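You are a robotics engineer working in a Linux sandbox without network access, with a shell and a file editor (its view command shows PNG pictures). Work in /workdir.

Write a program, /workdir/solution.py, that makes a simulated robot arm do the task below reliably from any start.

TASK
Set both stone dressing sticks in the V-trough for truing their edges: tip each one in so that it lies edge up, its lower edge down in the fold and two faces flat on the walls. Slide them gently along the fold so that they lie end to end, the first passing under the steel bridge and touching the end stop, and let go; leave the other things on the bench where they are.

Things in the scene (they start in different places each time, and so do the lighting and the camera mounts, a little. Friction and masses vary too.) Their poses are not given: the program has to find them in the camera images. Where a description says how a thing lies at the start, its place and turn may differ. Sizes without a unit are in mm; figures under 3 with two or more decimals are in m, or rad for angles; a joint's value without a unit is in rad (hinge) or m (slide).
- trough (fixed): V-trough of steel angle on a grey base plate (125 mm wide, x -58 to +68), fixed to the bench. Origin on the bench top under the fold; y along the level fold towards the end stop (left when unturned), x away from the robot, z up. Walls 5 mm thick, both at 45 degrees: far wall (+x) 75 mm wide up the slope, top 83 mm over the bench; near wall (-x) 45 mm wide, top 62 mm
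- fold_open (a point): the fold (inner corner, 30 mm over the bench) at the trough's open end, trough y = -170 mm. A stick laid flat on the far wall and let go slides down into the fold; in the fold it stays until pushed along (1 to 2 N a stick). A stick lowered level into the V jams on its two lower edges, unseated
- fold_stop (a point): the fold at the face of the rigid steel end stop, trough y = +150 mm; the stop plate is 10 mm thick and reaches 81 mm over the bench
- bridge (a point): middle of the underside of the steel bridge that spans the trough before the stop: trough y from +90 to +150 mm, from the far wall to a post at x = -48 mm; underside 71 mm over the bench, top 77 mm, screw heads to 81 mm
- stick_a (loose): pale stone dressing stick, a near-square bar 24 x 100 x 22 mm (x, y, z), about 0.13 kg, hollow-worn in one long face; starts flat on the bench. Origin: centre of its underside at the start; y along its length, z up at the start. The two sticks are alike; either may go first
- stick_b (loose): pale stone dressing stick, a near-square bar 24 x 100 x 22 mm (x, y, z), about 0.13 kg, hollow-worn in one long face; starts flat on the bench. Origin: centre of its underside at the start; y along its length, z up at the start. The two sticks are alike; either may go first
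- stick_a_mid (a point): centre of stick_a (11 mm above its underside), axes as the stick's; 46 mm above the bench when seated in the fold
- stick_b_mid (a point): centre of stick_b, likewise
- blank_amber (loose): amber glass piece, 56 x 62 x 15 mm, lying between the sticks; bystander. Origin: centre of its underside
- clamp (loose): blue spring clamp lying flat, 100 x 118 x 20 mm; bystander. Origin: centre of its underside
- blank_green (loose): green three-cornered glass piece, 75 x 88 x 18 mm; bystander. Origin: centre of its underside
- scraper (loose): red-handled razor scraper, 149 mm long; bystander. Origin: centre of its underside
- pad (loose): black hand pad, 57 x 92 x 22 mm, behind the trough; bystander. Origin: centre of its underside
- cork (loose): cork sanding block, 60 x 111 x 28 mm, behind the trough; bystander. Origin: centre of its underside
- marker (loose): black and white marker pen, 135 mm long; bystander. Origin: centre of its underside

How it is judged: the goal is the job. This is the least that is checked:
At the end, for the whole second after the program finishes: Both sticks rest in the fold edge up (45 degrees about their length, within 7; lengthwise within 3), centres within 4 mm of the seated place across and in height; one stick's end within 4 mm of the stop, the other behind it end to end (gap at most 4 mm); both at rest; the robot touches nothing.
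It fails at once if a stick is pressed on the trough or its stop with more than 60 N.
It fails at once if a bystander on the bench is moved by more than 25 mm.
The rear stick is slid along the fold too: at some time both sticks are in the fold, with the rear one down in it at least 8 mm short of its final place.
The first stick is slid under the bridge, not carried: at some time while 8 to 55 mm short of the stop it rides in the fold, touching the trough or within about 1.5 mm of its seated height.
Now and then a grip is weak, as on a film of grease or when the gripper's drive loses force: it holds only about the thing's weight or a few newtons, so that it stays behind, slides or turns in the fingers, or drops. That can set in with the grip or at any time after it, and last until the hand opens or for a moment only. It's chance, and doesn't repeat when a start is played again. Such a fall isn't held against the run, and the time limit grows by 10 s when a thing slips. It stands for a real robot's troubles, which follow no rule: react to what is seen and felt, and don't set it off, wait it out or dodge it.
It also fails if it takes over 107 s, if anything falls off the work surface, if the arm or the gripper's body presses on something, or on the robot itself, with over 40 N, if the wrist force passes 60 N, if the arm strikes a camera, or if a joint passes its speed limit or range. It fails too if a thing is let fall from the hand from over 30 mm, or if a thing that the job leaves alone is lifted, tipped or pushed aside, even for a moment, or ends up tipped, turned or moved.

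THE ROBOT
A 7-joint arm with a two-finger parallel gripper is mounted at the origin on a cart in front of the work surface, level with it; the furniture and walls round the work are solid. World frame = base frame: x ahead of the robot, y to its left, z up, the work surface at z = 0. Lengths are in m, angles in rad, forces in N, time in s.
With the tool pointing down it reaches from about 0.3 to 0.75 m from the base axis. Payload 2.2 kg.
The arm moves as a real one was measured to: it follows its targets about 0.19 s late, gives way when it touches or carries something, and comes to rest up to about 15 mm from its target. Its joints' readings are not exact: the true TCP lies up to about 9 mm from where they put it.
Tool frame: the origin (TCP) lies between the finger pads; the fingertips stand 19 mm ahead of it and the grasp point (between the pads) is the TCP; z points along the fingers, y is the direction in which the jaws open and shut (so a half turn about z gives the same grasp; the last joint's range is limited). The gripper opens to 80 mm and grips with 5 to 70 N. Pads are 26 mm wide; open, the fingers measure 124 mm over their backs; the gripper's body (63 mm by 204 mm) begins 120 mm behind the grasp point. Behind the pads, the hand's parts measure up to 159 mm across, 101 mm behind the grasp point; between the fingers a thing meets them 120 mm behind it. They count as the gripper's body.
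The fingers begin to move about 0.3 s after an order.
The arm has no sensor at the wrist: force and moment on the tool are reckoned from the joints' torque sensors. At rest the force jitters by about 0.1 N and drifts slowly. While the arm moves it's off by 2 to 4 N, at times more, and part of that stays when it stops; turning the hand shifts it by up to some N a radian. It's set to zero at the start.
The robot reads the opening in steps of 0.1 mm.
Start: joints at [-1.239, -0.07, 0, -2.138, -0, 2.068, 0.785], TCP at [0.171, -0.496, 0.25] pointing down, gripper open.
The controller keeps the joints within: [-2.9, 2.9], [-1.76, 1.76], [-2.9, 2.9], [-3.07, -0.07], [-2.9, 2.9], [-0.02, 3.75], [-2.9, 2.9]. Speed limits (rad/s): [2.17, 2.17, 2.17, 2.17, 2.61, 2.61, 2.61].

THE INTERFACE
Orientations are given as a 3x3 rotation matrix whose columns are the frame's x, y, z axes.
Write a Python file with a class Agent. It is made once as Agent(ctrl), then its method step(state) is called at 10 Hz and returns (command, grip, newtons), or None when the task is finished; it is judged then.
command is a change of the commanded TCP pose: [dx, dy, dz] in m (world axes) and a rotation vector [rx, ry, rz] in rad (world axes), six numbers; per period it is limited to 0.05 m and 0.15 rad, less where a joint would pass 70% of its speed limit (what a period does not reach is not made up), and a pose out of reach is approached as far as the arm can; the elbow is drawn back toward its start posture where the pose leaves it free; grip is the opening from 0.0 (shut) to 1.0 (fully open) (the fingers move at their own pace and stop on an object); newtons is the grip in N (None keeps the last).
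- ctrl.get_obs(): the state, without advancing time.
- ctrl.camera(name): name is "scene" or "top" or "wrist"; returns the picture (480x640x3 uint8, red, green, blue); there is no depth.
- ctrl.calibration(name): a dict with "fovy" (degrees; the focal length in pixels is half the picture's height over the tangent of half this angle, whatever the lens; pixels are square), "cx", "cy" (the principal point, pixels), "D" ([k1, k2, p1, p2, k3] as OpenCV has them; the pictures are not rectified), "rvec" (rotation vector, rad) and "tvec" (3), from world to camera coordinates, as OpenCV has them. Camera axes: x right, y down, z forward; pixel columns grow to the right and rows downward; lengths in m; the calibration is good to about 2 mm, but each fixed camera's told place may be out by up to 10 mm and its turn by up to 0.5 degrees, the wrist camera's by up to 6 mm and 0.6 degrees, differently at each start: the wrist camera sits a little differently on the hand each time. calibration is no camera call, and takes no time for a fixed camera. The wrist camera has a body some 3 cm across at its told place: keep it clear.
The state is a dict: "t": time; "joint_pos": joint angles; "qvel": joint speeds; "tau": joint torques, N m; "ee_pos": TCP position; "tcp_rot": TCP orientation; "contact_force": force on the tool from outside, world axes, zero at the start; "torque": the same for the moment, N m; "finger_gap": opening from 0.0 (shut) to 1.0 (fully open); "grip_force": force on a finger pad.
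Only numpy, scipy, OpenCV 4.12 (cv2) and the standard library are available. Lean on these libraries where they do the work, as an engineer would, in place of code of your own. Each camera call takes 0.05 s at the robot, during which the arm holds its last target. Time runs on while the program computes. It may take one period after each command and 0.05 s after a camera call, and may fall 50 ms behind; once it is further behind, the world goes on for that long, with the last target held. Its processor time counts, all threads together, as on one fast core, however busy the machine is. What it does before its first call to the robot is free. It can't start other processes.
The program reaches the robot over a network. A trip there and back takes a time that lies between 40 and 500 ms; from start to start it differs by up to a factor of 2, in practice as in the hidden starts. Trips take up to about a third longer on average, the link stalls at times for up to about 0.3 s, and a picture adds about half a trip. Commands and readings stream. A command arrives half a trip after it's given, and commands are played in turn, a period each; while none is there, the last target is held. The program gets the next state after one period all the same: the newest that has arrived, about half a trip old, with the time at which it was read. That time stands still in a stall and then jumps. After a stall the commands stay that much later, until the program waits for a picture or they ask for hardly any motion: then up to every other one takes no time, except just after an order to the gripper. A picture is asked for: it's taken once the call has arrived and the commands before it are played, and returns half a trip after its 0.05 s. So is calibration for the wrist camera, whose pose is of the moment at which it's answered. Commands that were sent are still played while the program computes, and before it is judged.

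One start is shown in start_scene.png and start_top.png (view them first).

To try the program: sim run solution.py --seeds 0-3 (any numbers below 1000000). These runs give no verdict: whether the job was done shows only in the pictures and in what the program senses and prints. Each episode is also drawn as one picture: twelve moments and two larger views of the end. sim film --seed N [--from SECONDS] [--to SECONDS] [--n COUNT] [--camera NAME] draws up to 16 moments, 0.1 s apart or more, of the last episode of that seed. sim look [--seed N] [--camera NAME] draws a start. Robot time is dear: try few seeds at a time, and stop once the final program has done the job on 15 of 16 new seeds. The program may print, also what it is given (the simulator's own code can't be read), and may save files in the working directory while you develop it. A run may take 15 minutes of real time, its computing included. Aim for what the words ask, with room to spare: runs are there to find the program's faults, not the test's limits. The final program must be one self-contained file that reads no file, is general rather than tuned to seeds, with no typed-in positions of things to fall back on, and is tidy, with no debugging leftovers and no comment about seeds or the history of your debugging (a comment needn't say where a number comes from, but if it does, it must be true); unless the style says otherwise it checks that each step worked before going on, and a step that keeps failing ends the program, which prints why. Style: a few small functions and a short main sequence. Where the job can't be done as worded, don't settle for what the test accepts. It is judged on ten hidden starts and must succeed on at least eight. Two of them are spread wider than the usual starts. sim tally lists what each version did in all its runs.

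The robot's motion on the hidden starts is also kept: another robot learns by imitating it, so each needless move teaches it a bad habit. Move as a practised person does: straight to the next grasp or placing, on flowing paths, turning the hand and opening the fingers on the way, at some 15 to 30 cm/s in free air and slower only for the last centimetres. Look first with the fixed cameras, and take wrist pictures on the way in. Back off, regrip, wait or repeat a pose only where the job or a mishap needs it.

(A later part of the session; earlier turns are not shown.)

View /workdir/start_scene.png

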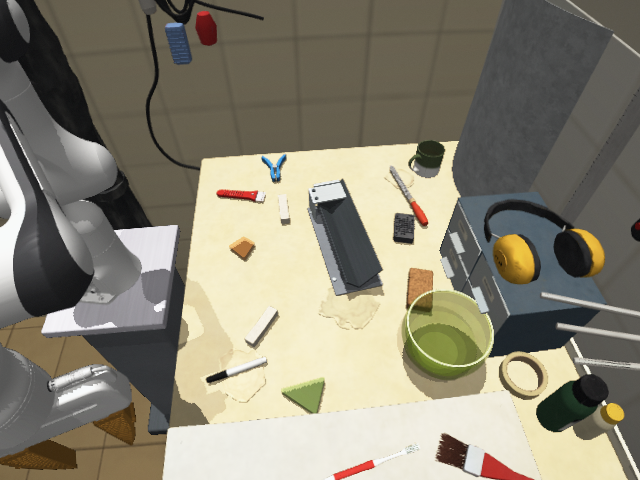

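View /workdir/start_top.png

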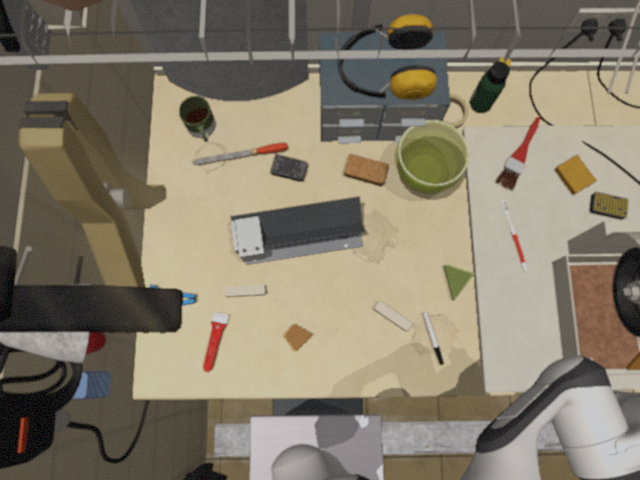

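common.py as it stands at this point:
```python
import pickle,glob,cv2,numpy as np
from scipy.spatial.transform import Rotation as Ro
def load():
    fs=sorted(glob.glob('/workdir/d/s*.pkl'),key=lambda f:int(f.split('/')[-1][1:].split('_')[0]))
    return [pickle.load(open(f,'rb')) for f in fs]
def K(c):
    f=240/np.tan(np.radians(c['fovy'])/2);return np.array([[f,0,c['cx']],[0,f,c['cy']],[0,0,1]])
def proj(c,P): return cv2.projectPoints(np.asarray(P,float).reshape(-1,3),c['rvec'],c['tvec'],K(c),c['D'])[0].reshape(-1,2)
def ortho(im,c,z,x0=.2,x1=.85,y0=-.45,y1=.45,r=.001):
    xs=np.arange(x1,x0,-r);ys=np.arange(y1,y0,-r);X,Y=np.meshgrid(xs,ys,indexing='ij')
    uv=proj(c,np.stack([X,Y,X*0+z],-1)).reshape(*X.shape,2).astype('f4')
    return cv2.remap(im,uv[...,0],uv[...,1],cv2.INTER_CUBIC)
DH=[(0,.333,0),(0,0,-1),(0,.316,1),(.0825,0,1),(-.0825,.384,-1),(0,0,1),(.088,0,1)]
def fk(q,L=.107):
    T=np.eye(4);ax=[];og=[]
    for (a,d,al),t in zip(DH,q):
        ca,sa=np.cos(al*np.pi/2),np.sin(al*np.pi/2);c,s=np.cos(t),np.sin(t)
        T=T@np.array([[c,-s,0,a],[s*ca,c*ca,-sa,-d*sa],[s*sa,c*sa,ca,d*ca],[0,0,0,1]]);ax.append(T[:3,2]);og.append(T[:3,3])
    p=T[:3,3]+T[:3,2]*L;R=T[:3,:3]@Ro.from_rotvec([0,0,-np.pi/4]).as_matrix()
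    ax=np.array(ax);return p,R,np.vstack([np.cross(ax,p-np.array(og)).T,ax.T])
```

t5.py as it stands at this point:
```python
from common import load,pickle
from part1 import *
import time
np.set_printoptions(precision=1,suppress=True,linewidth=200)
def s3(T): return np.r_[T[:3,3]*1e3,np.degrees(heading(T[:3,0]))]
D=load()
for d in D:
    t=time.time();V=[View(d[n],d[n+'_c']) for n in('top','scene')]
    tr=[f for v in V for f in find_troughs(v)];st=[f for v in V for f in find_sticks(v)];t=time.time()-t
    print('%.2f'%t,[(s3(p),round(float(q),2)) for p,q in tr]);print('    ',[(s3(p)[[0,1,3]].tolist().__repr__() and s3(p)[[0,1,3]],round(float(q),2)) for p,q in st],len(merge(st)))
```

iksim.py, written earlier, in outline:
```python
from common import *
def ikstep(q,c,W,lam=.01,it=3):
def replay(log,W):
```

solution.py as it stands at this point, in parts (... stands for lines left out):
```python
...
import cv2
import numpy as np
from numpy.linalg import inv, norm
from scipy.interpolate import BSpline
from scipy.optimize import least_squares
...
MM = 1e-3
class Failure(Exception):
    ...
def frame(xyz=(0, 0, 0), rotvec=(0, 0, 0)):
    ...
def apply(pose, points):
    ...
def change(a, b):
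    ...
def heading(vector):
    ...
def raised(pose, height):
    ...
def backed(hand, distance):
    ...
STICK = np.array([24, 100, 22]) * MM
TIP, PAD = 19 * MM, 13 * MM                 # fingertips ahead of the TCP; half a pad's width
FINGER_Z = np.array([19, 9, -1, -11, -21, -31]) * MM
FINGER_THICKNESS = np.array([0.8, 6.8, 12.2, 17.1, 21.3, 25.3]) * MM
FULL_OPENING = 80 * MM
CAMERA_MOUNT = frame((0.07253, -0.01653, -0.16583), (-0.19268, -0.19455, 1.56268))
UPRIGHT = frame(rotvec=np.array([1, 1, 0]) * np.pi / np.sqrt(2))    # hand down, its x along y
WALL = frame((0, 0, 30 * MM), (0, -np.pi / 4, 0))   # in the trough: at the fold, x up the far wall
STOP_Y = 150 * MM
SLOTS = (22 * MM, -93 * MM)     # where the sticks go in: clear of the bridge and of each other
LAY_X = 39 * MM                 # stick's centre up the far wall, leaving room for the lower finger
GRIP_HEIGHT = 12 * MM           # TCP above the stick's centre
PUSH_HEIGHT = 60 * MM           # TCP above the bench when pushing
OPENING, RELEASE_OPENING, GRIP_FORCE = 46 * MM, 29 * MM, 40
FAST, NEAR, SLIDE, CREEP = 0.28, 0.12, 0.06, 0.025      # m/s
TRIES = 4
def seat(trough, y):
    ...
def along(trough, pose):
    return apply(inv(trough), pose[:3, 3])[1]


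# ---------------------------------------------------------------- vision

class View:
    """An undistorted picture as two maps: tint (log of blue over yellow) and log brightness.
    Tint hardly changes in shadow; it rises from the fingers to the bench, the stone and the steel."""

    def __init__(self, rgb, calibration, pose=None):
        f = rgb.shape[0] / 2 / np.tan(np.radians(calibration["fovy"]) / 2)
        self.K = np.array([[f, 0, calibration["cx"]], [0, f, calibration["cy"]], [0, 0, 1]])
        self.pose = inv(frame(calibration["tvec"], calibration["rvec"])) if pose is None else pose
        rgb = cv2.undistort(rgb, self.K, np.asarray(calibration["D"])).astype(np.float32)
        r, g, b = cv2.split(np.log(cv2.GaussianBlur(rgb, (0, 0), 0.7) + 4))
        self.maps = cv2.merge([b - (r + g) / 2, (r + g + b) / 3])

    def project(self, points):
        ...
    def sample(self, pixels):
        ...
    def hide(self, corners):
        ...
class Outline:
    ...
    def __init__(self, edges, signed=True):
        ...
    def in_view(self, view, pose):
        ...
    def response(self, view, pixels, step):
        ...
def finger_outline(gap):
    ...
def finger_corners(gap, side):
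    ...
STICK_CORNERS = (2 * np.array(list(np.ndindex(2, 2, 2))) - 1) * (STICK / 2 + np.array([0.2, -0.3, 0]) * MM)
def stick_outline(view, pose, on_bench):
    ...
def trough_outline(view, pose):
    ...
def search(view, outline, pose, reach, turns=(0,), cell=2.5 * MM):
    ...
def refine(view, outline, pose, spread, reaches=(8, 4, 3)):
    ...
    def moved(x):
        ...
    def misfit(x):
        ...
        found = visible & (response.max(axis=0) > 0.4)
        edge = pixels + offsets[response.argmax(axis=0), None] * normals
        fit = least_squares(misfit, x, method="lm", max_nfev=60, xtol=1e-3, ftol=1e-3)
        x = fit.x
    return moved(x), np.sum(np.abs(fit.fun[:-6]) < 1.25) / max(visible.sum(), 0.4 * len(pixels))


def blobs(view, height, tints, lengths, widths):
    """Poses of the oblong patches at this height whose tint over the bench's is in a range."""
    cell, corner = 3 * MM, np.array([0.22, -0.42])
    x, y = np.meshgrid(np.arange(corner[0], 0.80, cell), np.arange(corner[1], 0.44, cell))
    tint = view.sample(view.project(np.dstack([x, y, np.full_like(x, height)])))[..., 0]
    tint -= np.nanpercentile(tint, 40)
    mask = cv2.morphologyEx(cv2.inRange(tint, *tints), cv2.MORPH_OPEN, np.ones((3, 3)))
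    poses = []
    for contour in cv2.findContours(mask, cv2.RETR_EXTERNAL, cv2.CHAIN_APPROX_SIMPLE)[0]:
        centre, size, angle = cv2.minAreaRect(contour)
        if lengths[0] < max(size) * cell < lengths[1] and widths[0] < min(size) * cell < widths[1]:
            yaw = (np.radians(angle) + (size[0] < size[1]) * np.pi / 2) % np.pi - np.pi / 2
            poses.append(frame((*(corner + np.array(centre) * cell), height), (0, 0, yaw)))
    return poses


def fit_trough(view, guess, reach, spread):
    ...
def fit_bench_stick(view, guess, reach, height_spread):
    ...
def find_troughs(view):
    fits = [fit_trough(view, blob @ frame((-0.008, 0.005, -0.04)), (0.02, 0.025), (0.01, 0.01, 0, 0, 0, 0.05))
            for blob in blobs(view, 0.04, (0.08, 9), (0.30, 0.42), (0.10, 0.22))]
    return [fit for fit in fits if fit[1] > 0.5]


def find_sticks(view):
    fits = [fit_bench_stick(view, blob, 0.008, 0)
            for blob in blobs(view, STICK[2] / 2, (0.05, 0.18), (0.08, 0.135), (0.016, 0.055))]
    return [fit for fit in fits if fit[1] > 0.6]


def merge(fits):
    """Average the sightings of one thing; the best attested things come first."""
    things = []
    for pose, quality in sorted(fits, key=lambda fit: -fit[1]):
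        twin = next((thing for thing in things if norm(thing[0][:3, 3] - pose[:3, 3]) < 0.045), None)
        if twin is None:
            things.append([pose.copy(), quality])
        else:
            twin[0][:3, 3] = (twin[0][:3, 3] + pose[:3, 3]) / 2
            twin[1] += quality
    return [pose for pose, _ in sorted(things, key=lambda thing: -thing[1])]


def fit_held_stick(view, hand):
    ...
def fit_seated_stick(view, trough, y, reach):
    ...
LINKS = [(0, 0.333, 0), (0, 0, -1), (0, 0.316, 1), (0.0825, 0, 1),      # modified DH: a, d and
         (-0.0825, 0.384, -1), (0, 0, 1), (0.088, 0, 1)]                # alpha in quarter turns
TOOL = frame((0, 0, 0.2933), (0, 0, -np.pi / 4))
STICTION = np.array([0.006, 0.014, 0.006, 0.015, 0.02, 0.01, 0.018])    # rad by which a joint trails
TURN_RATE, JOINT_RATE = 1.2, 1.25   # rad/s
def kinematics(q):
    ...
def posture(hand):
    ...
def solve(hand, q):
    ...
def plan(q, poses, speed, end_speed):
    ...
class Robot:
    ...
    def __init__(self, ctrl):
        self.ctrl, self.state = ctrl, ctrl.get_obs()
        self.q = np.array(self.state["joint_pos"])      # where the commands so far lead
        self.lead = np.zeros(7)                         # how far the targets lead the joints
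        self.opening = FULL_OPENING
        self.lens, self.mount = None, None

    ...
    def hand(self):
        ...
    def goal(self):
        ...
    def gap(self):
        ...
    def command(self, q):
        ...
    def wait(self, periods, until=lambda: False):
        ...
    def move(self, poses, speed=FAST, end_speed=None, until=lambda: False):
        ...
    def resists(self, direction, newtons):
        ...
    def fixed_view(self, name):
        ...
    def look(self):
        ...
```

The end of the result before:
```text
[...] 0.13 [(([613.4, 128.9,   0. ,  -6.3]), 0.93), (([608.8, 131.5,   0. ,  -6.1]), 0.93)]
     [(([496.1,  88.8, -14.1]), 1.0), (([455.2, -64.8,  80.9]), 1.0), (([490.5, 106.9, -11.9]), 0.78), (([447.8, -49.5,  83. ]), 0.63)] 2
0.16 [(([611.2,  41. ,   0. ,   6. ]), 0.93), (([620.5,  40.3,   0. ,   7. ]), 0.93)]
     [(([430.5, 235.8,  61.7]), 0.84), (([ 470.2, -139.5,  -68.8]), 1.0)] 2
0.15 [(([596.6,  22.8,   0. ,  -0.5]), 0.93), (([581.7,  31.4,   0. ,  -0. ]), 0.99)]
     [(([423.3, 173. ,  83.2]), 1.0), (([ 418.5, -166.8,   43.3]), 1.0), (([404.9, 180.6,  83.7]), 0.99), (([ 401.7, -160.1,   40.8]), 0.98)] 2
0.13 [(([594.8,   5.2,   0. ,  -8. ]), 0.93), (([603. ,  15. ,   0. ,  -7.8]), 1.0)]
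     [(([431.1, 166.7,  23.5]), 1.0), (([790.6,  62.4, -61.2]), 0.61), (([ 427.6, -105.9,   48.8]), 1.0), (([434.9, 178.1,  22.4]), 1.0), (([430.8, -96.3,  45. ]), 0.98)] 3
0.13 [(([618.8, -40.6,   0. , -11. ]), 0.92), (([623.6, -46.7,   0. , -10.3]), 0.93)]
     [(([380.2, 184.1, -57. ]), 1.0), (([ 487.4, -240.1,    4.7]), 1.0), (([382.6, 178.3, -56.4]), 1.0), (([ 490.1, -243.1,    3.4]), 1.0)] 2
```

```bash
cd /workdir; python3 -c "
from common import *
D=load()
def f(d,n,k):
    o=ortho(d[n],d[n+'_c'],.022,x1=.72,x0=.3,y0=-.35,y1=.3,r=.0014).astype('f4')+4
    L=np.log(o); b=L[...,2]-(k*L[...,0]+(1-k)*L[...,1]); b-=np.median(b); 
    return np.clip(100+b*600,0,255).astype('u1')
cv2.imwrite('a.png',np.vstack([np.hstack([f(D[i],'scene',.5),f(D[i],'scene',0),f(D[i],'scene',-.3),f(D[i],'top',0)]) for i in (0,4,5,7,8,10)]))
"
```

View /workdir/a.png

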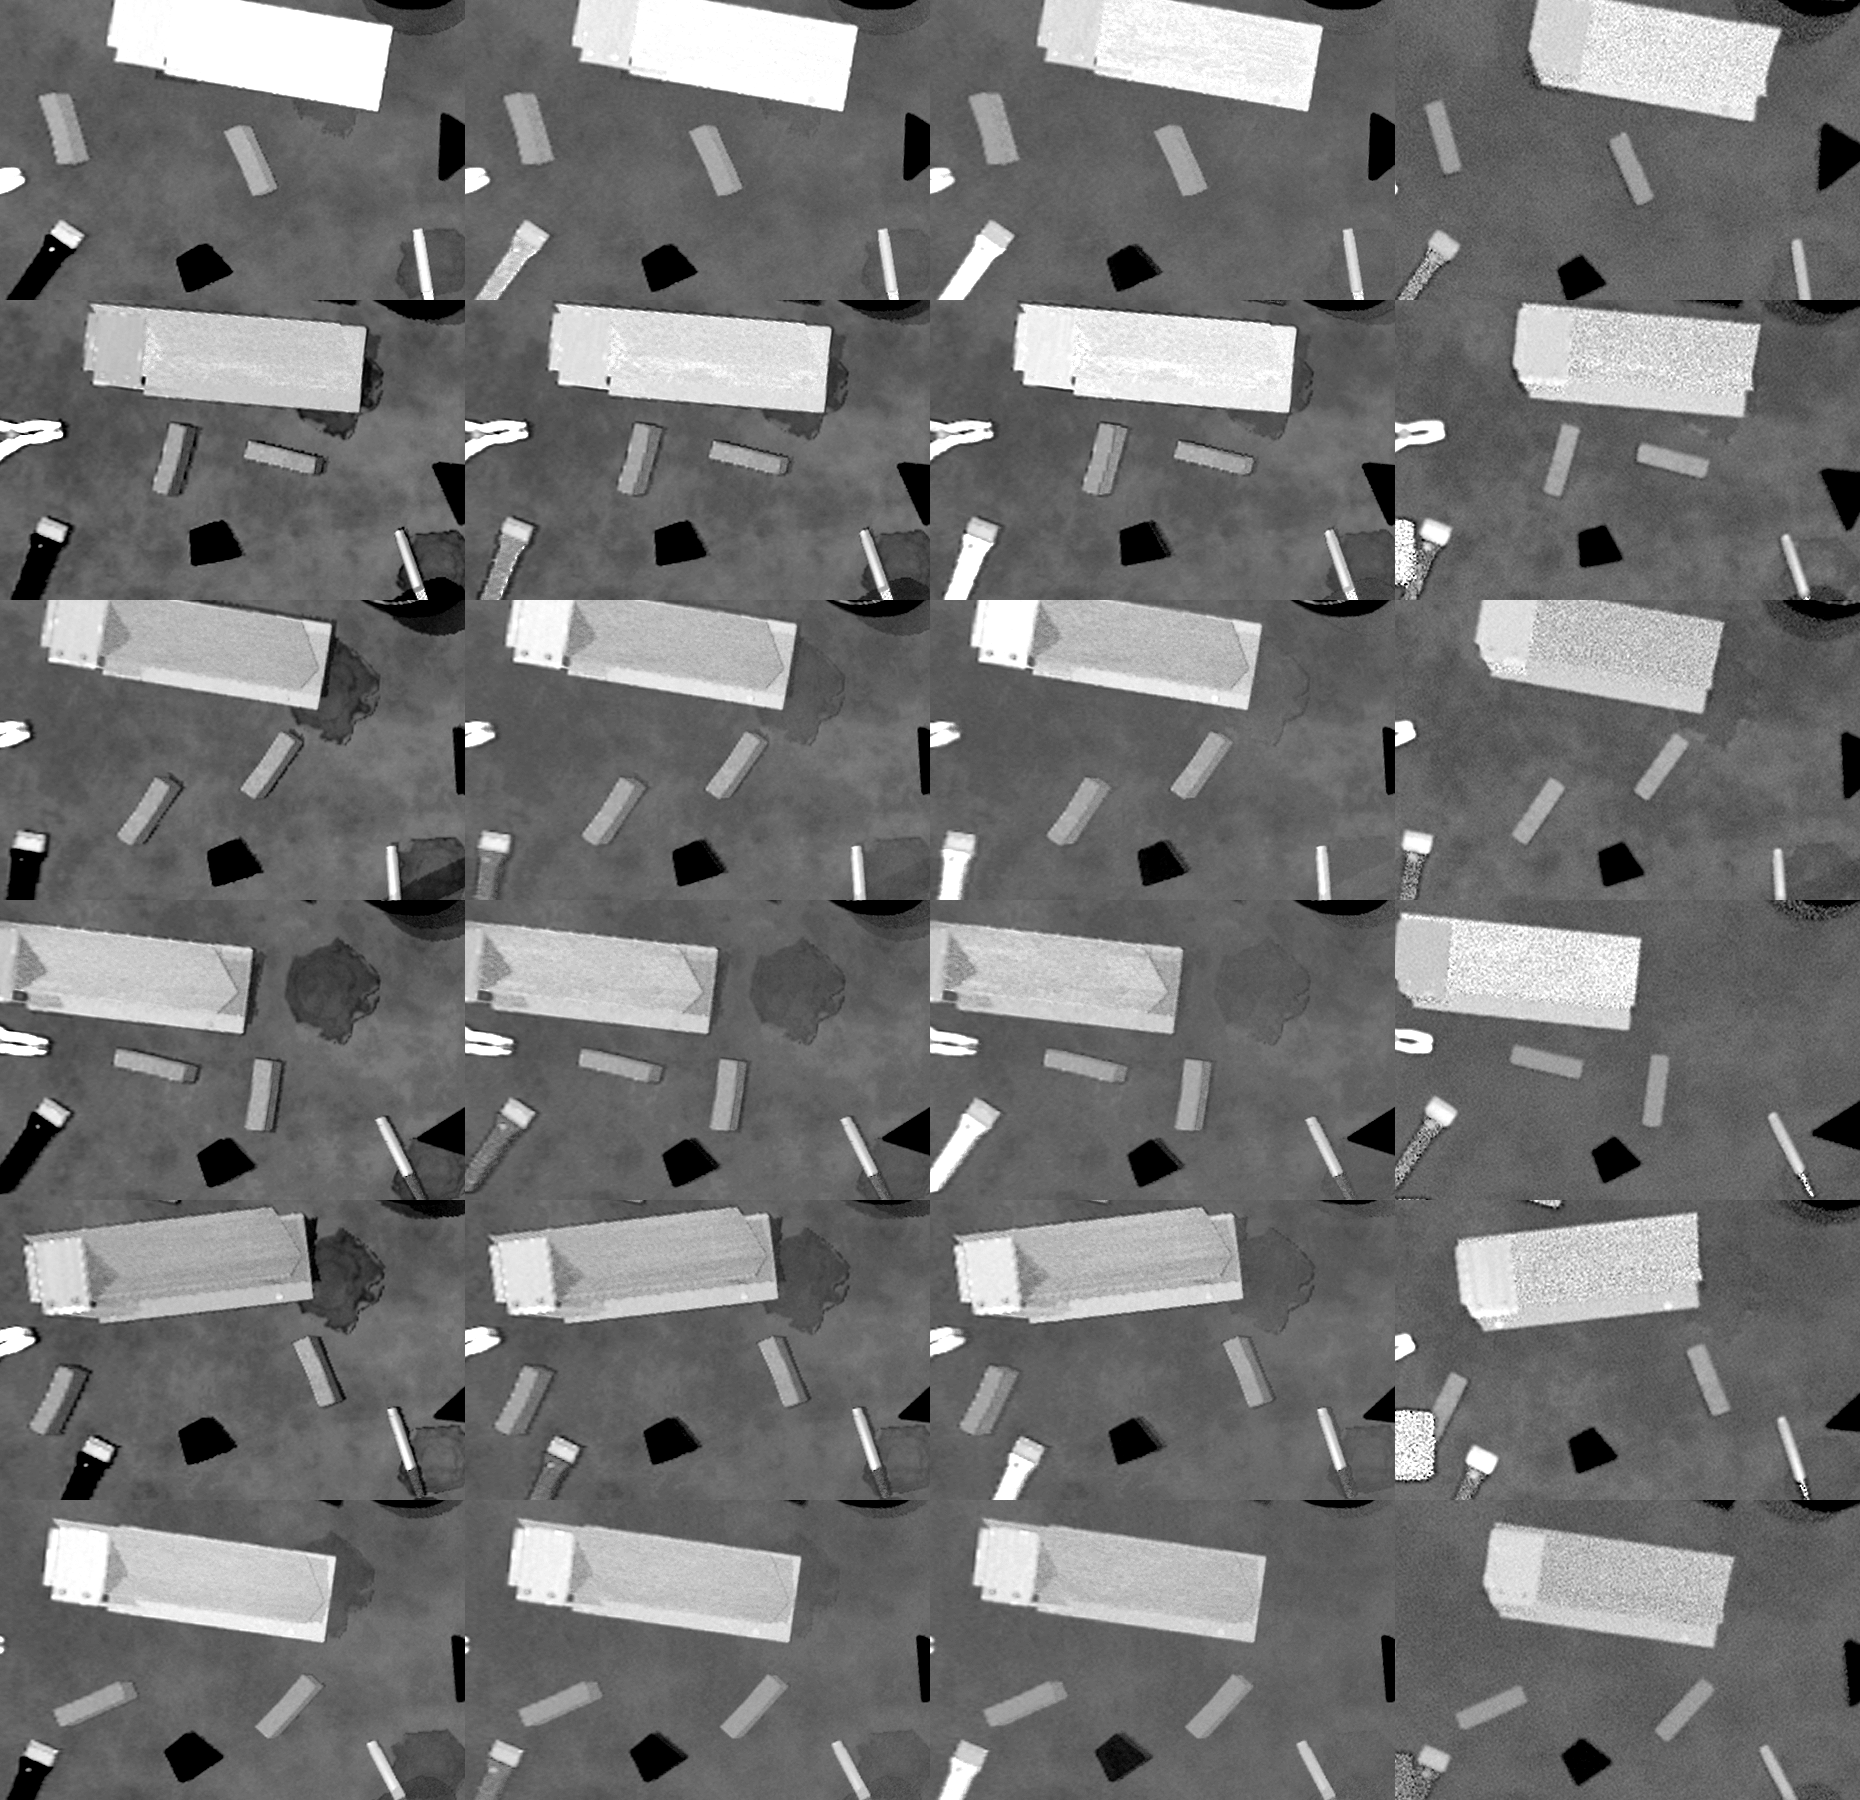

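```bash
cd /workdir; python3 - <<'E'
s=open('part1.py').read()
s=s.replace("tint (log of blue over yellow) and log brightness.","tint (log of blue over green) and brightness (log green).")
s=s.replace("r, g, b = cv2.split(np.log(cv2.GaussianBlur(rgb, (0, 0), 0.7) + 4))","_, green, blue = cv2.split(np.log(cv2.GaussianBlur(rgb, (0, 0), 0.7) + 4))")
s=s.replace("cv2.merge([b - (r + g) / 2, (r + g + b) / 3])","cv2.merge([blue - green, green])")
s=s.replace('''def blobs(view, height, tints, lengths, widths):
    """Poses of the oblong patches at this height whose tint over the bench's is in a range."""''','''STONE, STEEL = ((0.04, -1), (0.16, 9)), ((0.08, -9), (9, 9))    # tint and brightness over the bench's


def blobs(view, height, colours, lengths, widths):
    """Poses of the oblong patches of these colours and sizes, taken to lie at this height."""''')
s=s.replace('''    tint = view.sample(view.project(np.dstack([x, y, np.full_like(x, height)])))[..., 0]
    tint -= np.nanpercentile(tint, 40)
    mask = cv2.morphologyEx(cv2.inRange(tint, *tints), cv2.MORPH_OPEN, np.ones((3, 3)))
''','''    maps = view.sample(view.project(np.dstack([x, y, np.full_like(x, height)])))
    bright = maps[maps[..., 1] >= np.nanmedian(maps[..., 1])]
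    mask = cv2.morphologyEx(cv2.inRange(maps - np.median(bright, axis=0), *colours), cv2.MORPH_OPEN, np.ones((3, 3)))
''')
s=s.replace("0.04, (0.08, 9),","0.04, STEEL,").replace("(0.05, 0.18), (0.08, 0.135)","STONE, (0.08, 0.135)").replace("(16, 0))","(20, 0))")
open('part1.py','w').write(s)
E
python3 t5.py | sed 's/array//g'
cat > part2.py <<'E'


# ---------------------------------------------------------------- the job

class Agent:
    def __init__(self, ctrl):
        self.robot = Robot(ctrl)
        self.trough = None
        self.commands = self.job()

    def step(self, state):
        self.robot.state = state
        try:
            return next(self.commands, None)
        except Failure as failure:
            print(f"Giving up: {failure}.")
            return None

    def job(self):
        first, second = self.survey()
        front = yield from self.lay_in(first, SLOTS[0], second)
        if front < SLOTS[0] - 10 * MM:      # it fell in too far back to leave room for the other
            yield from self.push(front, SLOTS[0])
        rear = yield from self.lay_in(second, SLOTS[1], seat(self.trough, SLOTS[0]))
        yield from self.slide_home(rear)
        print("Both sticks are seated end to end at the stop.")

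    def survey(self):
        """Find the trough, and return the sticks, the one nearer the hand first."""
        for _ in range(TRIES):
            views = [self.robot.fixed_view(name) for name in ("top", "scene")]
            troughs = merge([fit for view in views for fit in find_troughs(view)])
            sticks = merge([fit for view in views for fit in find_sticks(view)])[:2]
            if troughs and len(sticks) == 2:
                self.trough = troughs[0]
                return sorted(sticks, key=lambda stick: norm(stick[:3, 3] - self.robot.hand[:3, 3]))
        raise Failure("the fixed cameras do not show the trough and two sticks")

    def lay_in(self, stick, slot, other):
        """Get a stick seated in the fold, and return where along it."""
        for _ in range(TRIES):
            if (yield from self.pick(stick)) and (yield from self.place(slot)):
                y = yield from self.check_seated(slot)
                if y is not None:
                    return y
            stick, y = yield from self.find_again(other)
            if y is not None:
                return y
        raise Failure("a stick could not be seated in the fold")

    def grasp_pose(self, stick, like=None):
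        """The hand over a stick's middle: turned as it is in `like`, else with the least turning."""
        def turning(hand):
            roll = posture(hand)[6]
            return abs(roll - self.robot.q[6]) + 1.1 * abs(roll + np.pi / 4) + 9 * (abs(roll) > 2.6)

        centre = stick[:3, 3] + (0, 0, GRIP_HEIGHT)
        hands = [frame(centre, (0, 0, heading(stick[:3, 1]) + side * np.pi / 2)) @ UPRIGHT for side in (1, -1)]
        return min(hands, key=turning if like is None else lambda hand: -hand[:3, 0] @ like[:3, 0])

    def clear_of_trough(self):
        """Via poses that take the hand up before it travels, if it is low."""
        hand = self.robot.goal
        return [backed(hand, 0.13 - hand[2, 3])] if hand[2, 3] < 0.115 else []

    def pick(self, stick):
        robot = self.robot
        robot.opening = OPENING
        hover = self.grasp_pose(stick) @ frame((-0.012, 0, -0.065))
        yield from robot.move(self.clear_of_trough() + [raised(hover, 0.05), hover])
        view = yield from robot.look()
        if stick[2, 3] < 0.02:
            stick, quality = fit_bench_stick(view, stick, 0.028, 0.004)
        else:
            stick, quality = fit_loose_stick(view, stick)
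        if quality < 0.6:
            print("The stick is not where it was expected.")
            return False
        grasp = self.grasp_pose(stick, hover)
        blocked = robot.resists(grasp[:3, 2], 10)
        yield from robot.move([raised(grasp, 0.04), grasp], NEAR, SLIDE, blocked)
        robot.opening = 0
        yield from robot.wait(20, lambda: robot.gap < 0.015 or robot.state["grip_force"] > 0.7 * GRIP_FORCE)
        if not 0.019 < robot.gap < 0.027:
            print(f"The grip missed (opening {robot.gap / MM:.1f} mm).")
            return False
        return True

    def place(self, slot):
        """Carry the stick over, lay it flat on the far wall and let go."""
        def dropped():
            return robot.gap < 0.015

        def lay_pose(held):
            return self.trough @ WALL @ frame((LAY_X, slot, STICK[2] / 2)) @ inv(held)

        robot = self.robot
        hover = backed(lay_pose(UPRIGHT @ frame((0, 0, -GRIP_HEIGHT))), 0.055)
        path = [raised(robot.goal, max(0.04, 0.135 - robot.goal[2, 3])), backed(hover, 0.045), hover]
        if not (yield from robot.move(path, until=dropped)):
            view = yield from robot.look()
        if not dropped():
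            held = fit_held_stick(view, robot.hand)
            view.hide(apply(robot.hand @ held, STICK_CORNERS))
            self.refit_trough(view, slot > 0)
            lay = lay_pose(held)
            touched = robot.resists(lay[:3, 2], 8)
            yield from robot.move([backed(lay, 0.035), backed(lay, -0.001)], NEAR, CREEP,
                                  lambda: touched() or dropped())
        if dropped():
            print("The stick has slipped out of the fingers.")
            return False
        robot.opening = RELEASE_OPENING
        yield from robot.wait(4)
        return True

    def refit_trough(self, view, bridge_in_view):
        reach = (0.025, 0.025) if bridge_in_view else (0.01, 0)
        trough, quality = fit_trough(view, self.trough, reach, (0.01, reach[1] / 2, 0.004, 0.004, 0.004, 0.02))
        if quality > 0.5:
            self.trough = trough

    def check_seated(self, slot):
        """Draw the fingers out, and return where the stick has come to rest in the fold."""
        robot = self.robot
        yield from robot.move([backed(robot.goal, 0.06)], NEAR)
        view = yield from robot.look()
        y = fit_seated_stick(view, self.trough, slot, 0.02)
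        if y is None:
            print("The stick has not slid into the fold.")
        return y

    def find_again(self, other):
        """Look for a stick lost near the hand: its pose, and its place along the fold if seated."""
        robot = self.robot
        lost = robot.hand[:3, 3]
        robot.opening = OPENING
        yaw = heading(robot.goal[:3, 0]) - np.pi / 2
        lookout = frame((*lost[:2], 0.17), (0, 0, yaw)) @ UPRIGHT @ frame((-0.03, 0, 0))
        yield from robot.move(self.clear_of_trough() + [lookout])
        for name in ("wrist", "scene", "top"):
            view = (yield from robot.look()) if name == "wrist" else robot.fixed_view(name)
            fits = find_sticks(view) + find_loose_sticks(view, self.trough)
            for stick in merge([fit for fit in fits if norm((fit[0] - other)[:2, 3]) > 0.04]):
                y = along(self.trough, stick)
                near_fold = name == "wrist" and norm((stick - seat(self.trough, y))[:2, 3]) < 0.02
                return stick, fit_seated_stick(view, self.trough, y, 0.015) if near_fold else None
        raise Failure("a dropped stick is nowhere to be seen")

    def pusher(self, y, height=0):
        """The upright hand in the fold, touching the rear end of a stick centred at y."""
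        return self.trough @ frame((0, y - STICK[1] / 2 - PAD, PUSH_HEIGHT + height)) @ UPRIGHT

    def push(self, start, end, press=0):
        """Slide a seated stick from start to end with the shut fingers; return where it is then seen."""
        robot = self.robot
        robot.opening = 0
        yield from robot.move([self.pusher(start - 0.005, 0.07), self.pusher(start - 0.014, 0.05),
                               self.pusher(start - 0.014)], FAST, SLIDE)
        yield from robot.look()
        stopped = robot.resists(self.trough[:3, 1], 12)
        yield from robot.move([self.pusher(end + press)], SLIDE, CREEP, stopped)
        yield from robot.wait(2)
        yield from robot.move([self.pusher(end - 0.015), self.pusher(end - 0.015, 0.06)], NEAR)
        view = yield from robot.look()
        self.refit_trough(view, end > -0.02)
        return fit_seated_stick(view, self.trough, end, 0.03)

    def slide_home(self, rear):
        home = STOP_Y - 1.5 * STICK[1]
        for attempt in range(TRIES):
            rear = yield from self.push(rear, home, press=(8 + 5 * attempt) * MM)
            if rear is None:
                raise Failure("the rear stick is no longer seated in the fold")
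            if rear > home - 3 * MM:
                return
            print(f"The sticks are {(home - rear) / MM:.1f} mm short.")
        raise Failure("the sticks do not reach the stop")
E
python3 - <<'E'
s=open('/workdir/part1.py').read()
s=s.replace('''def merge(fits):''','''def fit_loose_stick(view, guess):
    """A stick lying anyhow on the trough."""
    fits = []
    for roll in (0, np.pi / 4):
        pose = frame(guess[:3, 3], (0, 0, heading(guess[:3, 1]) - np.pi / 2))
        pose = search(view, stick_outline(view, pose, False), pose, (0.015, 0.015), np.linspace(-0.1, 0.1, 3))
        pose = pose @ frame(rotvec=(0, roll, 0))
        for reaches in ((12, 8), (6, 3)):
            pose, quality = refine(view, stick_outline(view, pose, False), pose,
                                   (0.01, 0.01, 0.01, 0.1, 0.1, 0.1), reaches)
        fits.append((pose, quality))
    return max(fits, key=lambda fit: fit[1])


def find_loose_sticks(view, trough):
    guesses = blobs(view, 0.06, STONE, (0.06, 0.135), (0.016, 0.055))
    fits = [fit_loose_stick(view, guess) for guess in guesses
            if np.all(np.abs(apply(inv(trough), guess[:3, 3])[:2]) < (0.08, 0.21))]
    return [fit for fit in fits if fit[1] > 0.6]


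def merge(fits):''')
s=s.replace("        self.lens, self.mount = None, None\n","        self.lens, self.mount = ctrl.calibration(\"wrist\"), None\n")
open('/workdir/part1.py','w').write(s)
E
cat part1.py part2.py > solution.py
cat > emu.py <<'E'
import iksim,numpy as np,solution as S,time,sys
from solution import *
np.set_printoptions(precision=2,suppress=True,linewidth=200)
W=np.array([0,.06,.06,.06,.06,.06,0])
class C:
    def get_obs(s): return dict(joint_pos=iksim.Q0.copy())
    def calibration(s,n): return None
def run(rng,lam,verb=False):
    a=Agent(C());r=a.robot;q=[iksim.Q0.copy()];log=[];T=[]
    a.trough=tr=frame((rng.uniform(.56,.70),rng.uniform(-.09,.15),0),(0,0,rng.uniform(-.33,.28)))
    def go(path,*k):
        n=0;P=[]
        for c,_,_ in r.move(path,*k):
            q[0],s=iksim.ikstep(q[0],c,W,lam);n+=1;H=kinematics(q[0])[0];P.append(H)
            log.append((max(s,np.linalg.norm(c[3:])/.15),*q[0],np.linalg.norm(c[:3])*10))
        T.append(n);e=change(kinematics(r.q+r.lead)[0],kinematics(q[0])[0]);return P
    def sync(): r.q=q[0]-r.lead
    mc=9
    for k,slot in enumerate(SLOTS):
        st=frame((rng.uniform(.34,tr[0,3]-.12),rng.uniform(-.27,-.02) if k==0 else rng.uniform(.05,.27),.011),(0,0,rng.uniform(0,3.14)))
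        g=a.grasp_pose(st);h=g@frame((-.012,0,-.065));go(a.clear_of_trough()+[raised(h,.05),h]);sync()
        go([raised(g,.04),g],NEAR,SLIDE)
        lay=tr@WALL@frame((LAY_X,slot,.011))@inv(UPRIGHT@frame((0,0,-GRIP_HEIGHT)));h=backed(lay,.055)
        P=go([raised(r.goal,.112),backed(h,.045),h]);sync()
        for H in P:
            pts=apply(inv(tr)@H@UPRIGHT@frame((0,0,-GRIP_HEIGHT)),np.concatenate([STICK_CORNERS*[1,f,1] for f in(1,.5,0)]))
            for x,y,z in pts:
                if x>-.06 and .08<y<.17: mc=min(mc,z-.081)
                elif -.045<x<-.025 and abs(y)<.18: mc=min(mc,z-.062)
        if verb: print(np.array([np.r_[H[:3,3]*1e3] for H in P]).round(0).T)
        go([backed(lay,.035),backed(lay,-.001)],NEAR,CREEP);go([backed(r.goal,.06)],NEAR);sync()
    s=SLOTS[1];go([a.pusher(s-.005,.07),a.pusher(s-.014,.05),a.pusher(s-.014)],FAST,SLIDE);sync();go([a.pusher(.008)],SLIDE,CREEP)
    L=np.array(log);return L,T,mc,tr
if __name__=='__main__':
  for lam in(.01,.05):
    for i in range(24):
        L,T,mc,tr=run(np.random.default_rng(i),lam,i==0 and lam==.01)
        print(i,tr[:2,3],'%.2f'%heading(tr[:3,0]),'s %.2f lost %.2f'%(L[:,0].max(),(L[:,0]-1).clip(0).sum()),'q3',np.abs(L[:,3]).max().round(2),'q4',L[:,4].min().round(2),'q5',L[:,5].min().round(2),L[:,5].max().round(2),'q6',L[:,6].max().round(2),'q7',np.abs(L[:,7]).max().round(2),'v %.2f clr %.0f'%(L[:,8].max(),mc*1e3),T)
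E
python3 emu.py
```

```text
0.17 [(([637.1, -55.4,   0. ,  -9.8]), 0.93), (([649.8, -68.3,   0. ,  -9.5]), 0.93)]
     [(([530.5, 234.8, -73.2]), 0.99), (([485.5, -30.4, -67.6]), 1.0), (([541.1, 221.9, -73.8]), 1.0), (([496.2, -43.4, -65.3]), 1.0)] 2
0.15 [(([678.1, -26. ,   0. , -11.5]), 0.93), (([672.4, -16. ,   0. , -11.4]), 1.0)]
     [(([525.8, 128.1, -86.5]), 1.0), (([ 475.7, -198.1,  -55.7]), 1.0), (([516.3, 138.5, -88. ]), 1.0), (([ 466.7, -191.4,  -54.2]), 1.0)] 2
0.16 [(([620.3,  -8.5,   0. ,  -1.8]), 0.94), (([606.9,  -1.3,   0. ,  -1.3]), 0.93)]
     [(([491.2, 158.9,  86.7]), 1.0), (([ 371.6, -220.3,   26.3]), 1.0), (([477.4, 164.2,  86.6]), 1.0), (([ 360.1, -213.4,   25.7]), 1.0)] 2
0.14 [(([606.2,  81.8,   0. , -10.1]), 0.93), (([607. ,  83.1,   0. ,  -8.7]), 0.92)]
     [(([465.6, 136.9,  60.2]), 1.0), (([ 460.4, -127.8,   -2.3]), 1.0), (([464.3, 139.4,  58.3]), 1.0), (([ 459.2, -120.9,   -1.9]), 1.0)] 2
0.15 [(([628.3, -34.8,   0. ,  -5.6]), 0.82), (([632.2, -35. ,   0. ,  -4.6]), 0.93)]
     [(([498.6,  67.7,  75.6]), 1.0), (([497.8, -88.9, -14. ]), 1.0), (([497.1,  66.1,  74.2]), 1.0), (([499.5, -88.6, -11.6]), 0.95)] 2
0.13 [(([646.4,  17.3,   0. , -10.3]), 0.89), (([651.5,  20.5,   0. ,  -8.9]), 0.93)]
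     [(([426. , 101.1,  56. ]), 1.0), (([488.4, -72.8,  55.4]), 1.0), (([423.7, 102.6,  52.6]), 0.77), (([488.7, -71.4,  51.9]), 0.84)] 2
0.11 [(([676.3,   5.8,   0. ,  -2.6]), 0.96), (([679.1,  16.5,   0. ,  -2.5]), 0.98)]
     [(([559.1, 221.2,   8.2]), 1.0), (([ 377.7, -222.2,   66. ]), 1.0), (([560.4, 232.6,   7.5]), 1.0), (([ 378. , -211.2,   65.1]), 1.0)] 2
0.12 [(([613.7, 128.9,   0. ,  -6.1]), 0.93), (([608.9, 131.4,   0. ,  -6.1]), 0.93)]
     [(([495.7,  88.5, -13.9]), 1.0), (([455.1, -64.9,  81.1]), 1.0), (([488.9,  93.7, -11.4]), 0.99), (([447.1, -60.2,  82.3]), 0.99)] 2
0.14 [(([611.4,  41. ,   0. ,   6.1]), 0.93), (([620.4,  40.4,   0. ,   7. ]), 0.93)]
     [(([430.6, 234.9,  62.4]), 0.74), (([ 470.1, -139.3,  -68.6]), 1.0), (([440.4, 237.7,  52.4]), 0.61), (([ 479.8, -131.8,  -60. ]), 0.7)] 2
0.15 [(([596.5,  22.9,   0. ,  -0.5]), 0.93), (([581.7,  31.5,   0. ,  -0. ]), 1.0)]
     [(([423.2, 173.1,  82.9]), 1.0), (([ 418.3, -166.7,   43.2]), 1.0), (([405. , 180.1,  83.5]), 1.0), (([ 402. , -161.2,   41.6]), 1.0)] 2
0.16 [(([594.9,   5.3,   0. ,  -8. ]), 0.93), (([603. ,  15. ,   0. ,  -7.8]), 1.0)]
     [(([431. , 166.7,  23.4]), 1.0), (([ 427.6, -105.7,   48.7]), 1.0), (([434.8, 177.6,  22.8]), 1.0), (([430.5, -97. ,  46. ]), 1.0)] 2
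0.14 [(([618.9, -40.8,   0. , -11. ]), 0.93), (([623.5, -46.6,   0. , -10.3]), 0.93)]
     [(([380. , 184. , -56.8]), 1.0), (([ 487.3, -240. ,    4.7]), 1.0), (([382.5, 178.3, -56.3]), 1.0), (([ 490.2, -243.1,    3.6]), 1.0)] 2
[[338. 351. 360. 371. 387. 410. 424. 446. 467. 487. 505. 523. 533. 538. 544. 550. 568. 574. 575.]
 [-67. -69. -69. -63. -51. -37. -20.  -5.   7.  15.  18.  18.  14.  12.  10.  10.  13.  13.  12.]
 [ 26.  40.  60.  83. 101. 117. 113. 117. 116. 111. 105.  99.  98.  97.  97.  97.  96.  90.  88.]]
[[ 446.  455.  467.  467.  478.  489.  500.  511.  521.  529.  535.  541.  548.  554.  560.  564.  567.  569.  570.  571.  577.  595.  600.  601.]
 [ 211.  214.  209.  201.  193.  184.  174.  162.  149.  135.  119.  101.   83.   64.   43.   22.   -1.  -24.  -48.  -73.  -89. -104. -109. -108.]
 [  23.   39.   61.   79.   94.  102.  107.  110.  112.  111.  104.   99.  100.  100.  102.  104.  106.  108.  111.  113.  114.  122.  116.  114.]]
0 [ 0.65 -0.03] -0.31 s 4.55 lost 10.40 q3 0.77 q4 -2.9 q5 -0.1 0.52 q6 3.72 q7 2.08 v 0.35 clr 27 [26, 10, 19, 17, 8, 22, 10, 24, 13, 8, 20, 26]
1 [0.63 0.14] -0.24 s 2.46 lost 7.59 q3 1.28 q4 -2.69 q5 -1.46 0.23 q6 3.65 q7 1.56 v 0.52 clr -116 [22, 10, 27, 14, 8, 17, 10, 20, 15, 8, 21, 26]
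2 [ 0.6  -0.02] 0.17 s 4.19 lost 12.83 q3 1.11 q4 -2.84 q5 -0.48 0.78 q6 3.75 q7 2.08 v 0.38 clr 6 [21, 10, 18, 14, 8, 15, 10, 20, 18, 8, 19, 27]
3 [ 0.57 -0.03] 0.16 s 4.47 lost 14.48 q3 0.88 q4 -2.84 q5 -0.5 2.22 q6 3.75 q7 2.9 v 0.38 clr 1 [18, 10, 24, 13, 8, 16, 10, 20, 27, 8, 26, 26]
4 [0.69 0.03] 0.27 s 1.84 lost 2.37 q3 0.82 q4 -2.84 q5 -0.31 0.16 q6 3.59 q7 1.35 v 0.34 clr 1 [22, 10, 25, 13, 8, 14, 10, 17, 14, 8, 20, 27]
5 [0.67 0.1 ] -0.02 s 2.46 lost 6.75 q3 0.78 q4 -2.64 q5 -0.6 0.15 q6 3.66 q7 0.9 v 0.35 clr 4 [18, 10, 24, 18, 8, 14, 10, 16, 13, 8, 21, 27]
6 [ 0.64 -0.01] -0.10 s 2.23 lost 3.81 q3 0.52 q4 -2.75 q5 -0.17 0.33 q6 3.73 q7 0.95 v 0.34 clr 14 [26, 10, 18, 15, 8, 15, 10, 18, 14, 8, 21, 27]
7 [0.65 0.13] 0.14 s 2.62 lost 8.67 q3 0.5 q4 -2.73 q5 -0.25 0.24 q6 3.67 q7 0.97 v 0.35 clr 22 [25, 10, 22, 17, 8, 16, 10, 20, 16, 8, 21, 27]
8 [0.61 0.15] -0.14 s 2.19 lost 7.81 q3 1.16 q4 -2.75 q5 -0.72 0.55 q6 3.74 q7 1.11 v 0.37 clr -21 [26, 10, 25, 19, 8, 17, 10, 17, 14, 8, 20, 26]
9 [ 0.68 -0.02] 0.04 s 2.04 lost 2.63 q3 0.58 q4 -2.54 q5 -0.2 0.25 q6 3.64 q7 1.25 v 0.42 clr -10 [26, 10, 16, 13, 8, 15, 10, 21, 14, 8, 21, 27]
10 [ 0.69 -0.04] 0.18 s 1.84 lost 3.22 q3 0.91 q4 -2.74 q5 -0.25 0.47 q6 3.57 q7 1.88 v 0.39 clr -12 [32, 10, 19, 14, 8, 17, 10, 22, 15, 8, 20, 27]
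11 [0.58 0.03] 0.04 s 3.34 lost 9.42 q3 0.61 q4 -2.88 q5 -0.57 0.43 q6 3.75 q7 1.21 v 0.39 clr 19 [26, 10, 19, 17, 8, 15, 10, 18, 15, 8, 20, 27]
12 [0.6  0.14] -0.21 s 4.18 lost 13.27 q3 1.21 q4 -2.75 q5 -0.36 0.62 q6 3.73 q7 1.21 v 0.41 clr -56 [20, 10, 29, 17, 8, 19, 10, 17, 16, 8, 20, 26]
13 [0.68 0.12] 0.16 s 1.55 lost 1.46 q3 0.42 q4 -2.53 q5 -0.23 0.08 q6 3.62 q7 1.21 v 0.36 clr 18 [27, 10, 23, 14, 8, 14, 10, 16, 14, 8, 21, 27]
14 [ 0.68 -0.  ] 0.10 s 2.04 lost 3.23 q3 0.84 q4 -2.54 q5 -0.32 0.52 q6 3.65 q7 1.81 v 0.35 clr 0 [25, 10, 20, 13, 8, 18, 10, 20, 14, 8, 20, 27]
15 [0.66 0.11] -0.12 s 3.68 lost 8.87 q3 0.81 q4 -2.83 q5 -0.32 0.44 q6 3.68 q7 2.0 v 0.34 clr 14 [32, 10, 21, 17, 8, 19, 10, 21, 13, 8, 20, 26]
16 [0.64 0.01] -0.27 s 3.99 lost 10.12 q3 0.91 q4 -2.7 q5 -0.43 0.37 q6 3.73 q7 1.2 v 0.34 clr -0 [29, 10, 20, 17, 8, 14, 10, 19, 13, 8, 20, 26]
17 [ 0.68 -0.05] 0.01 s 2.17 lost 4.03 q3 0.53 q4 -2.56 q5 -0.31 0.17 q6 3.65 q7 1.06 v 0.34 clr 9 [20, 10, 23, 13, 8, 16, 10, 21, 16, 8, 21, 27]
18 [0.62 0.08] -0.16 s 4.57 lost 16.10 q3 0.96 q4 -2.91 q5 -0.34 0.62 q6 3.75 q7 1.94 v 0.35 clr 21 [25, 10, 22, 17, 8, 20, 10, 21, 14, 8, 20, 26]
19 [0.62 0.13] -0.16 s 3.21 lost 16.51 q3 1.07 q4 -2.75 q5 -0.41 0.48 q6 3.71 q7 1.49 v 0.36 clr -17 [21, 10, 25, 17, 8, 17, 10, 18, 16, 8, 20, 26]
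20 [0.6  0.02] -0.26 s 4.63 lost 14.46 q3 0.95 q4 -2.83 q5 -0.55 0.44 q6 3.75 q7 1.44 v 0.37 clr -21 [30, 10, 22, 16, 8, 18, 10, 23, 14, 8, 20, 26]
21 [0.67 0.06] 0.10 s 2.54 lost 4.47 q3 0.47 q4 -2.82 q5 -0.21 0.15 q6 3.66 q7 1.12 v 0.34 clr 14 [28, 10, 19, 14, 8, 14, 10, 17, 15, 8, 21, 27]
22 [ 0.61 -0.04] -0.28 s 4.89 lost 13.44 q3 0.71 q4 -2.77 q5 -0.36 0.36 q6 3.75 q7 1.11 v 0.34 clr -5 [28, 10, 19, 15, 8, 15, 10, 20, 13, 8, 20, 27]
23 [0.66 0.06] -0.25 s 3.07 lost 7.60 q3 0.96 q4 -2.81 q5 -0.31 0.51 q6 3.67 q7 0.83 v 0.37 clr -4 [24, 10, 22, 17, 8, 16, 10, 19, 14, 8, 20, 26]
0 [ 0.65 -0.03] -0.31 s 2.48 lost 3.11 q3 0.61 q4 -2.9 q5 -0.02 0.56 q6 3.72 q7 2.08 v 0.35 clr 15 [26, 10, 19, 15, 8, 22, 10, 24, 13, 8, 20, 26]
1 [0.63 0.14] -0.24 s 2.65 lost 8.59 q3 1.14 q4 -2.69 q5 -1.8 0.18 q6 3.64 q7 1.61 v 0.37 clr -116 [22, 10, 27, 14, 8, 18, 10, 20, 16, 8, 20, 26]
2 [ 0.6  -0.02] 0.17 s 2.97 lost 6.95 q3 0.84 q4 -2.84 q5 -0.52 0.11 q6 3.75 q7 1.54 v 0.38 clr -12 [21, 10, 18, 14, 8, 15, 10, 20, 16, 8, 20, 27]
3 [ 0.57 -0.03] 0.16 s 2.76 lost 5.55 q3 0.73 q4 -2.84 q5 -0.74 0.13 q6 3.75 q7 1.12 v 0.38 clr -8 [18, 10, 24, 13, 8, 16, 10, 20, 14, 8, 20, 27]
4 [0.69 0.03] 0.27 s 1.80 lost 2.24 q3 0.81 q4 -2.84 q5 -0.36 0.16 q6 3.59 q7 1.32 v 0.34 clr 2 [22, 10, 25, 13, 8, 14, 10, 17, 14, 8, 20, 27]
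5 [0.67 0.1 ] -0.02 s 2.27 lost 5.68 q3 0.75 q4 -2.64 q5 -0.53 0.15 q6 3.66 q7 0.9 v 0.35 clr 5 [18, 10, 24, 17, 8, 14, 10, 16, 13, 8, 21, 27]
6 [ 0.64 -0.01] -0.10 s 1.00 lost 0.00 q3 0.37 q4 -2.75 q5 -0.22 0.36 q6 3.73 q7 0.95 v 0.34 clr 37 [26, 10, 18, 13, 8, 15, 10, 17, 14, 8, 21, 27]
7 [0.65 0.13] 0.14 s 1.19 lost 0.22 q3 0.27 q4 -2.74 q5 -0.29 0.29 q6 3.68 q7 0.97 v 0.35 clr 35 [25, 10, 22, 14, 8, 16, 10, 19, 14, 8, 21, 27]
8 [0.61 0.15] -0.14 s 2.12 lost 6.86 q3 1.15 q4 -2.75 q5 -0.68 0.54 q6 3.75 q7 1.11 v 0.37 clr -21 [26, 10, 25, 19, 8, 17, 10, 17, 13, 8, 20, 26]
9 [ 0.68 -0.02] 0.04 s 1.95 lost 2.38 q3 0.56 q4 -2.54 q5 -0.22 0.21 q6 3.64 q7 1.21 v 0.42 clr -10 [26, 10, 16, 13, 8, 15, 10, 21, 14, 8, 21, 27]
10 [ 0.69 -0.04] 0.18 s 1.84 lost 2.61 q3 0.91 q4 -2.74 q5 -0.28 0.44 q6 3.57 q7 1.85 v 0.39 clr -12 [32, 10, 19, 13, 8, 17, 10, 22, 15, 8, 20, 27]
11 [0.58 0.03] 0.04 s 1.00 lost 0.00 q3 0.22 q4 -2.88 q5 -0.55 0.38 q6 3.75 q7 1.21 v 0.39 clr 5 [26, 10, 19, 13, 8, 15, 10, 18, 14, 8, 20, 27]
12 [0.6  0.14] -0.21 s 1.95 lost 6.04 q3 1.2 q4 -2.76 q5 -0.31 0.67 q6 3.75 q7 1.21 v 0.36 clr -56 [20, 10, 29, 17, 8, 19, 10, 17, 13, 8, 20, 26]
13 [0.68 0.12] 0.16 s 1.35 lost 0.66 q3 0.37 q4 -2.54 q5 -0.2 0.07 q6 3.62 q7 1.21 v 0.36 clr 21 [27, 10, 23, 14, 8, 14, 10, 16, 14, 8, 21, 27]
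14 [ 0.68 -0.  ] 0.10 s 1.99 lost 3.05 q3 0.82 q4 -2.54 q5 -0.3 0.47 q6 3.65 q7 1.79 v 0.35 clr 0 [25, 10, 20, 13, 8, 18, 10, 20, 14, 8, 20, 27]
15 [0.66 0.11] -0.12 s 2.92 lost 6.24 q3 0.7 q4 -2.83 q5 -0.01 0.47 q6 3.69 q7 2.01 v 0.35 clr 14 [32, 10, 21, 17, 8, 19, 10, 21, 13, 8, 20, 26]
16 [0.64 0.01] -0.27 s 3.44 lost 7.96 q3 0.83 q4 -2.7 q5 -0.18 0.4 q6 3.73 q7 1.2 v 0.34 clr 0 [29, 10, 20, 16, 8, 14, 10, 19, 13, 8, 20, 26]
17 [ 0.68 -0.05] 0.01 s 1.96 lost 2.69 q3 0.51 q4 -2.56 q5 -0.33 0.12 q6 3.65 q7 1.05 v 0.34 clr 10 [20, 10, 23, 13, 8, 16, 10, 21, 15, 8, 21, 27]
18 [0.62 0.08] -0.16 s 1.96 lost 2.96 q3 0.66 q4 -2.91 q5 -0.0 0.63 q6 3.75 q7 1.94 v 0.36 clr -4 [25, 10, 22, 14, 8, 20, 10, 21, 13, 8, 20, 26]
19 [0.62 0.13] -0.16 s 3.10 lost 9.71 q3 1.03 q4 -2.75 q5 -0.24 0.48 q6 3.72 q7 1.5 v 0.37 clr -17 [21, 10, 25, 17, 8, 17, 10, 18, 13, 8, 20, 26]
20 [0.6  0.02] -0.26 s 3.31 lost 9.37 q3 0.76 q4 -2.83 q5 -0.18 0.62 q6 3.75 q7 1.44 v 0.43 clr -16 [30, 10, 22, 15, 8, 19, 10, 22, 13, 8, 20, 26]
21 [0.67 0.06] 0.10 s 1.93 lost 1.62 q3 0.41 q4 -2.82 q5 -0.27 0.13 q6 3.66 q7 1.12 v 0.35 clr 19 [28, 10, 19, 14, 8, 14, 10, 17, 14, 8, 21, 27]
22 [ 0.61 -0.04] -0.28 s 2.92 lost 5.84 q3 0.47 q4 -2.78 q5 -0.1 0.5 q6 3.75 q7 1.11 v 0.34 clr 3 [28, 10, 19, 14, 8, 16, 10, 20, 13, 8, 20, 26]
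23 [0.66 0.06] -0.25 s 2.87 lost 6.57 q3 0.93 q4 -2.81 q5 -0.28 0.51 q6 3.67 q7 0.83 v 0.37 clr -5 [24, 10, 22, 16, 8, 16, 10, 19, 13, 8, 20, 26]
```

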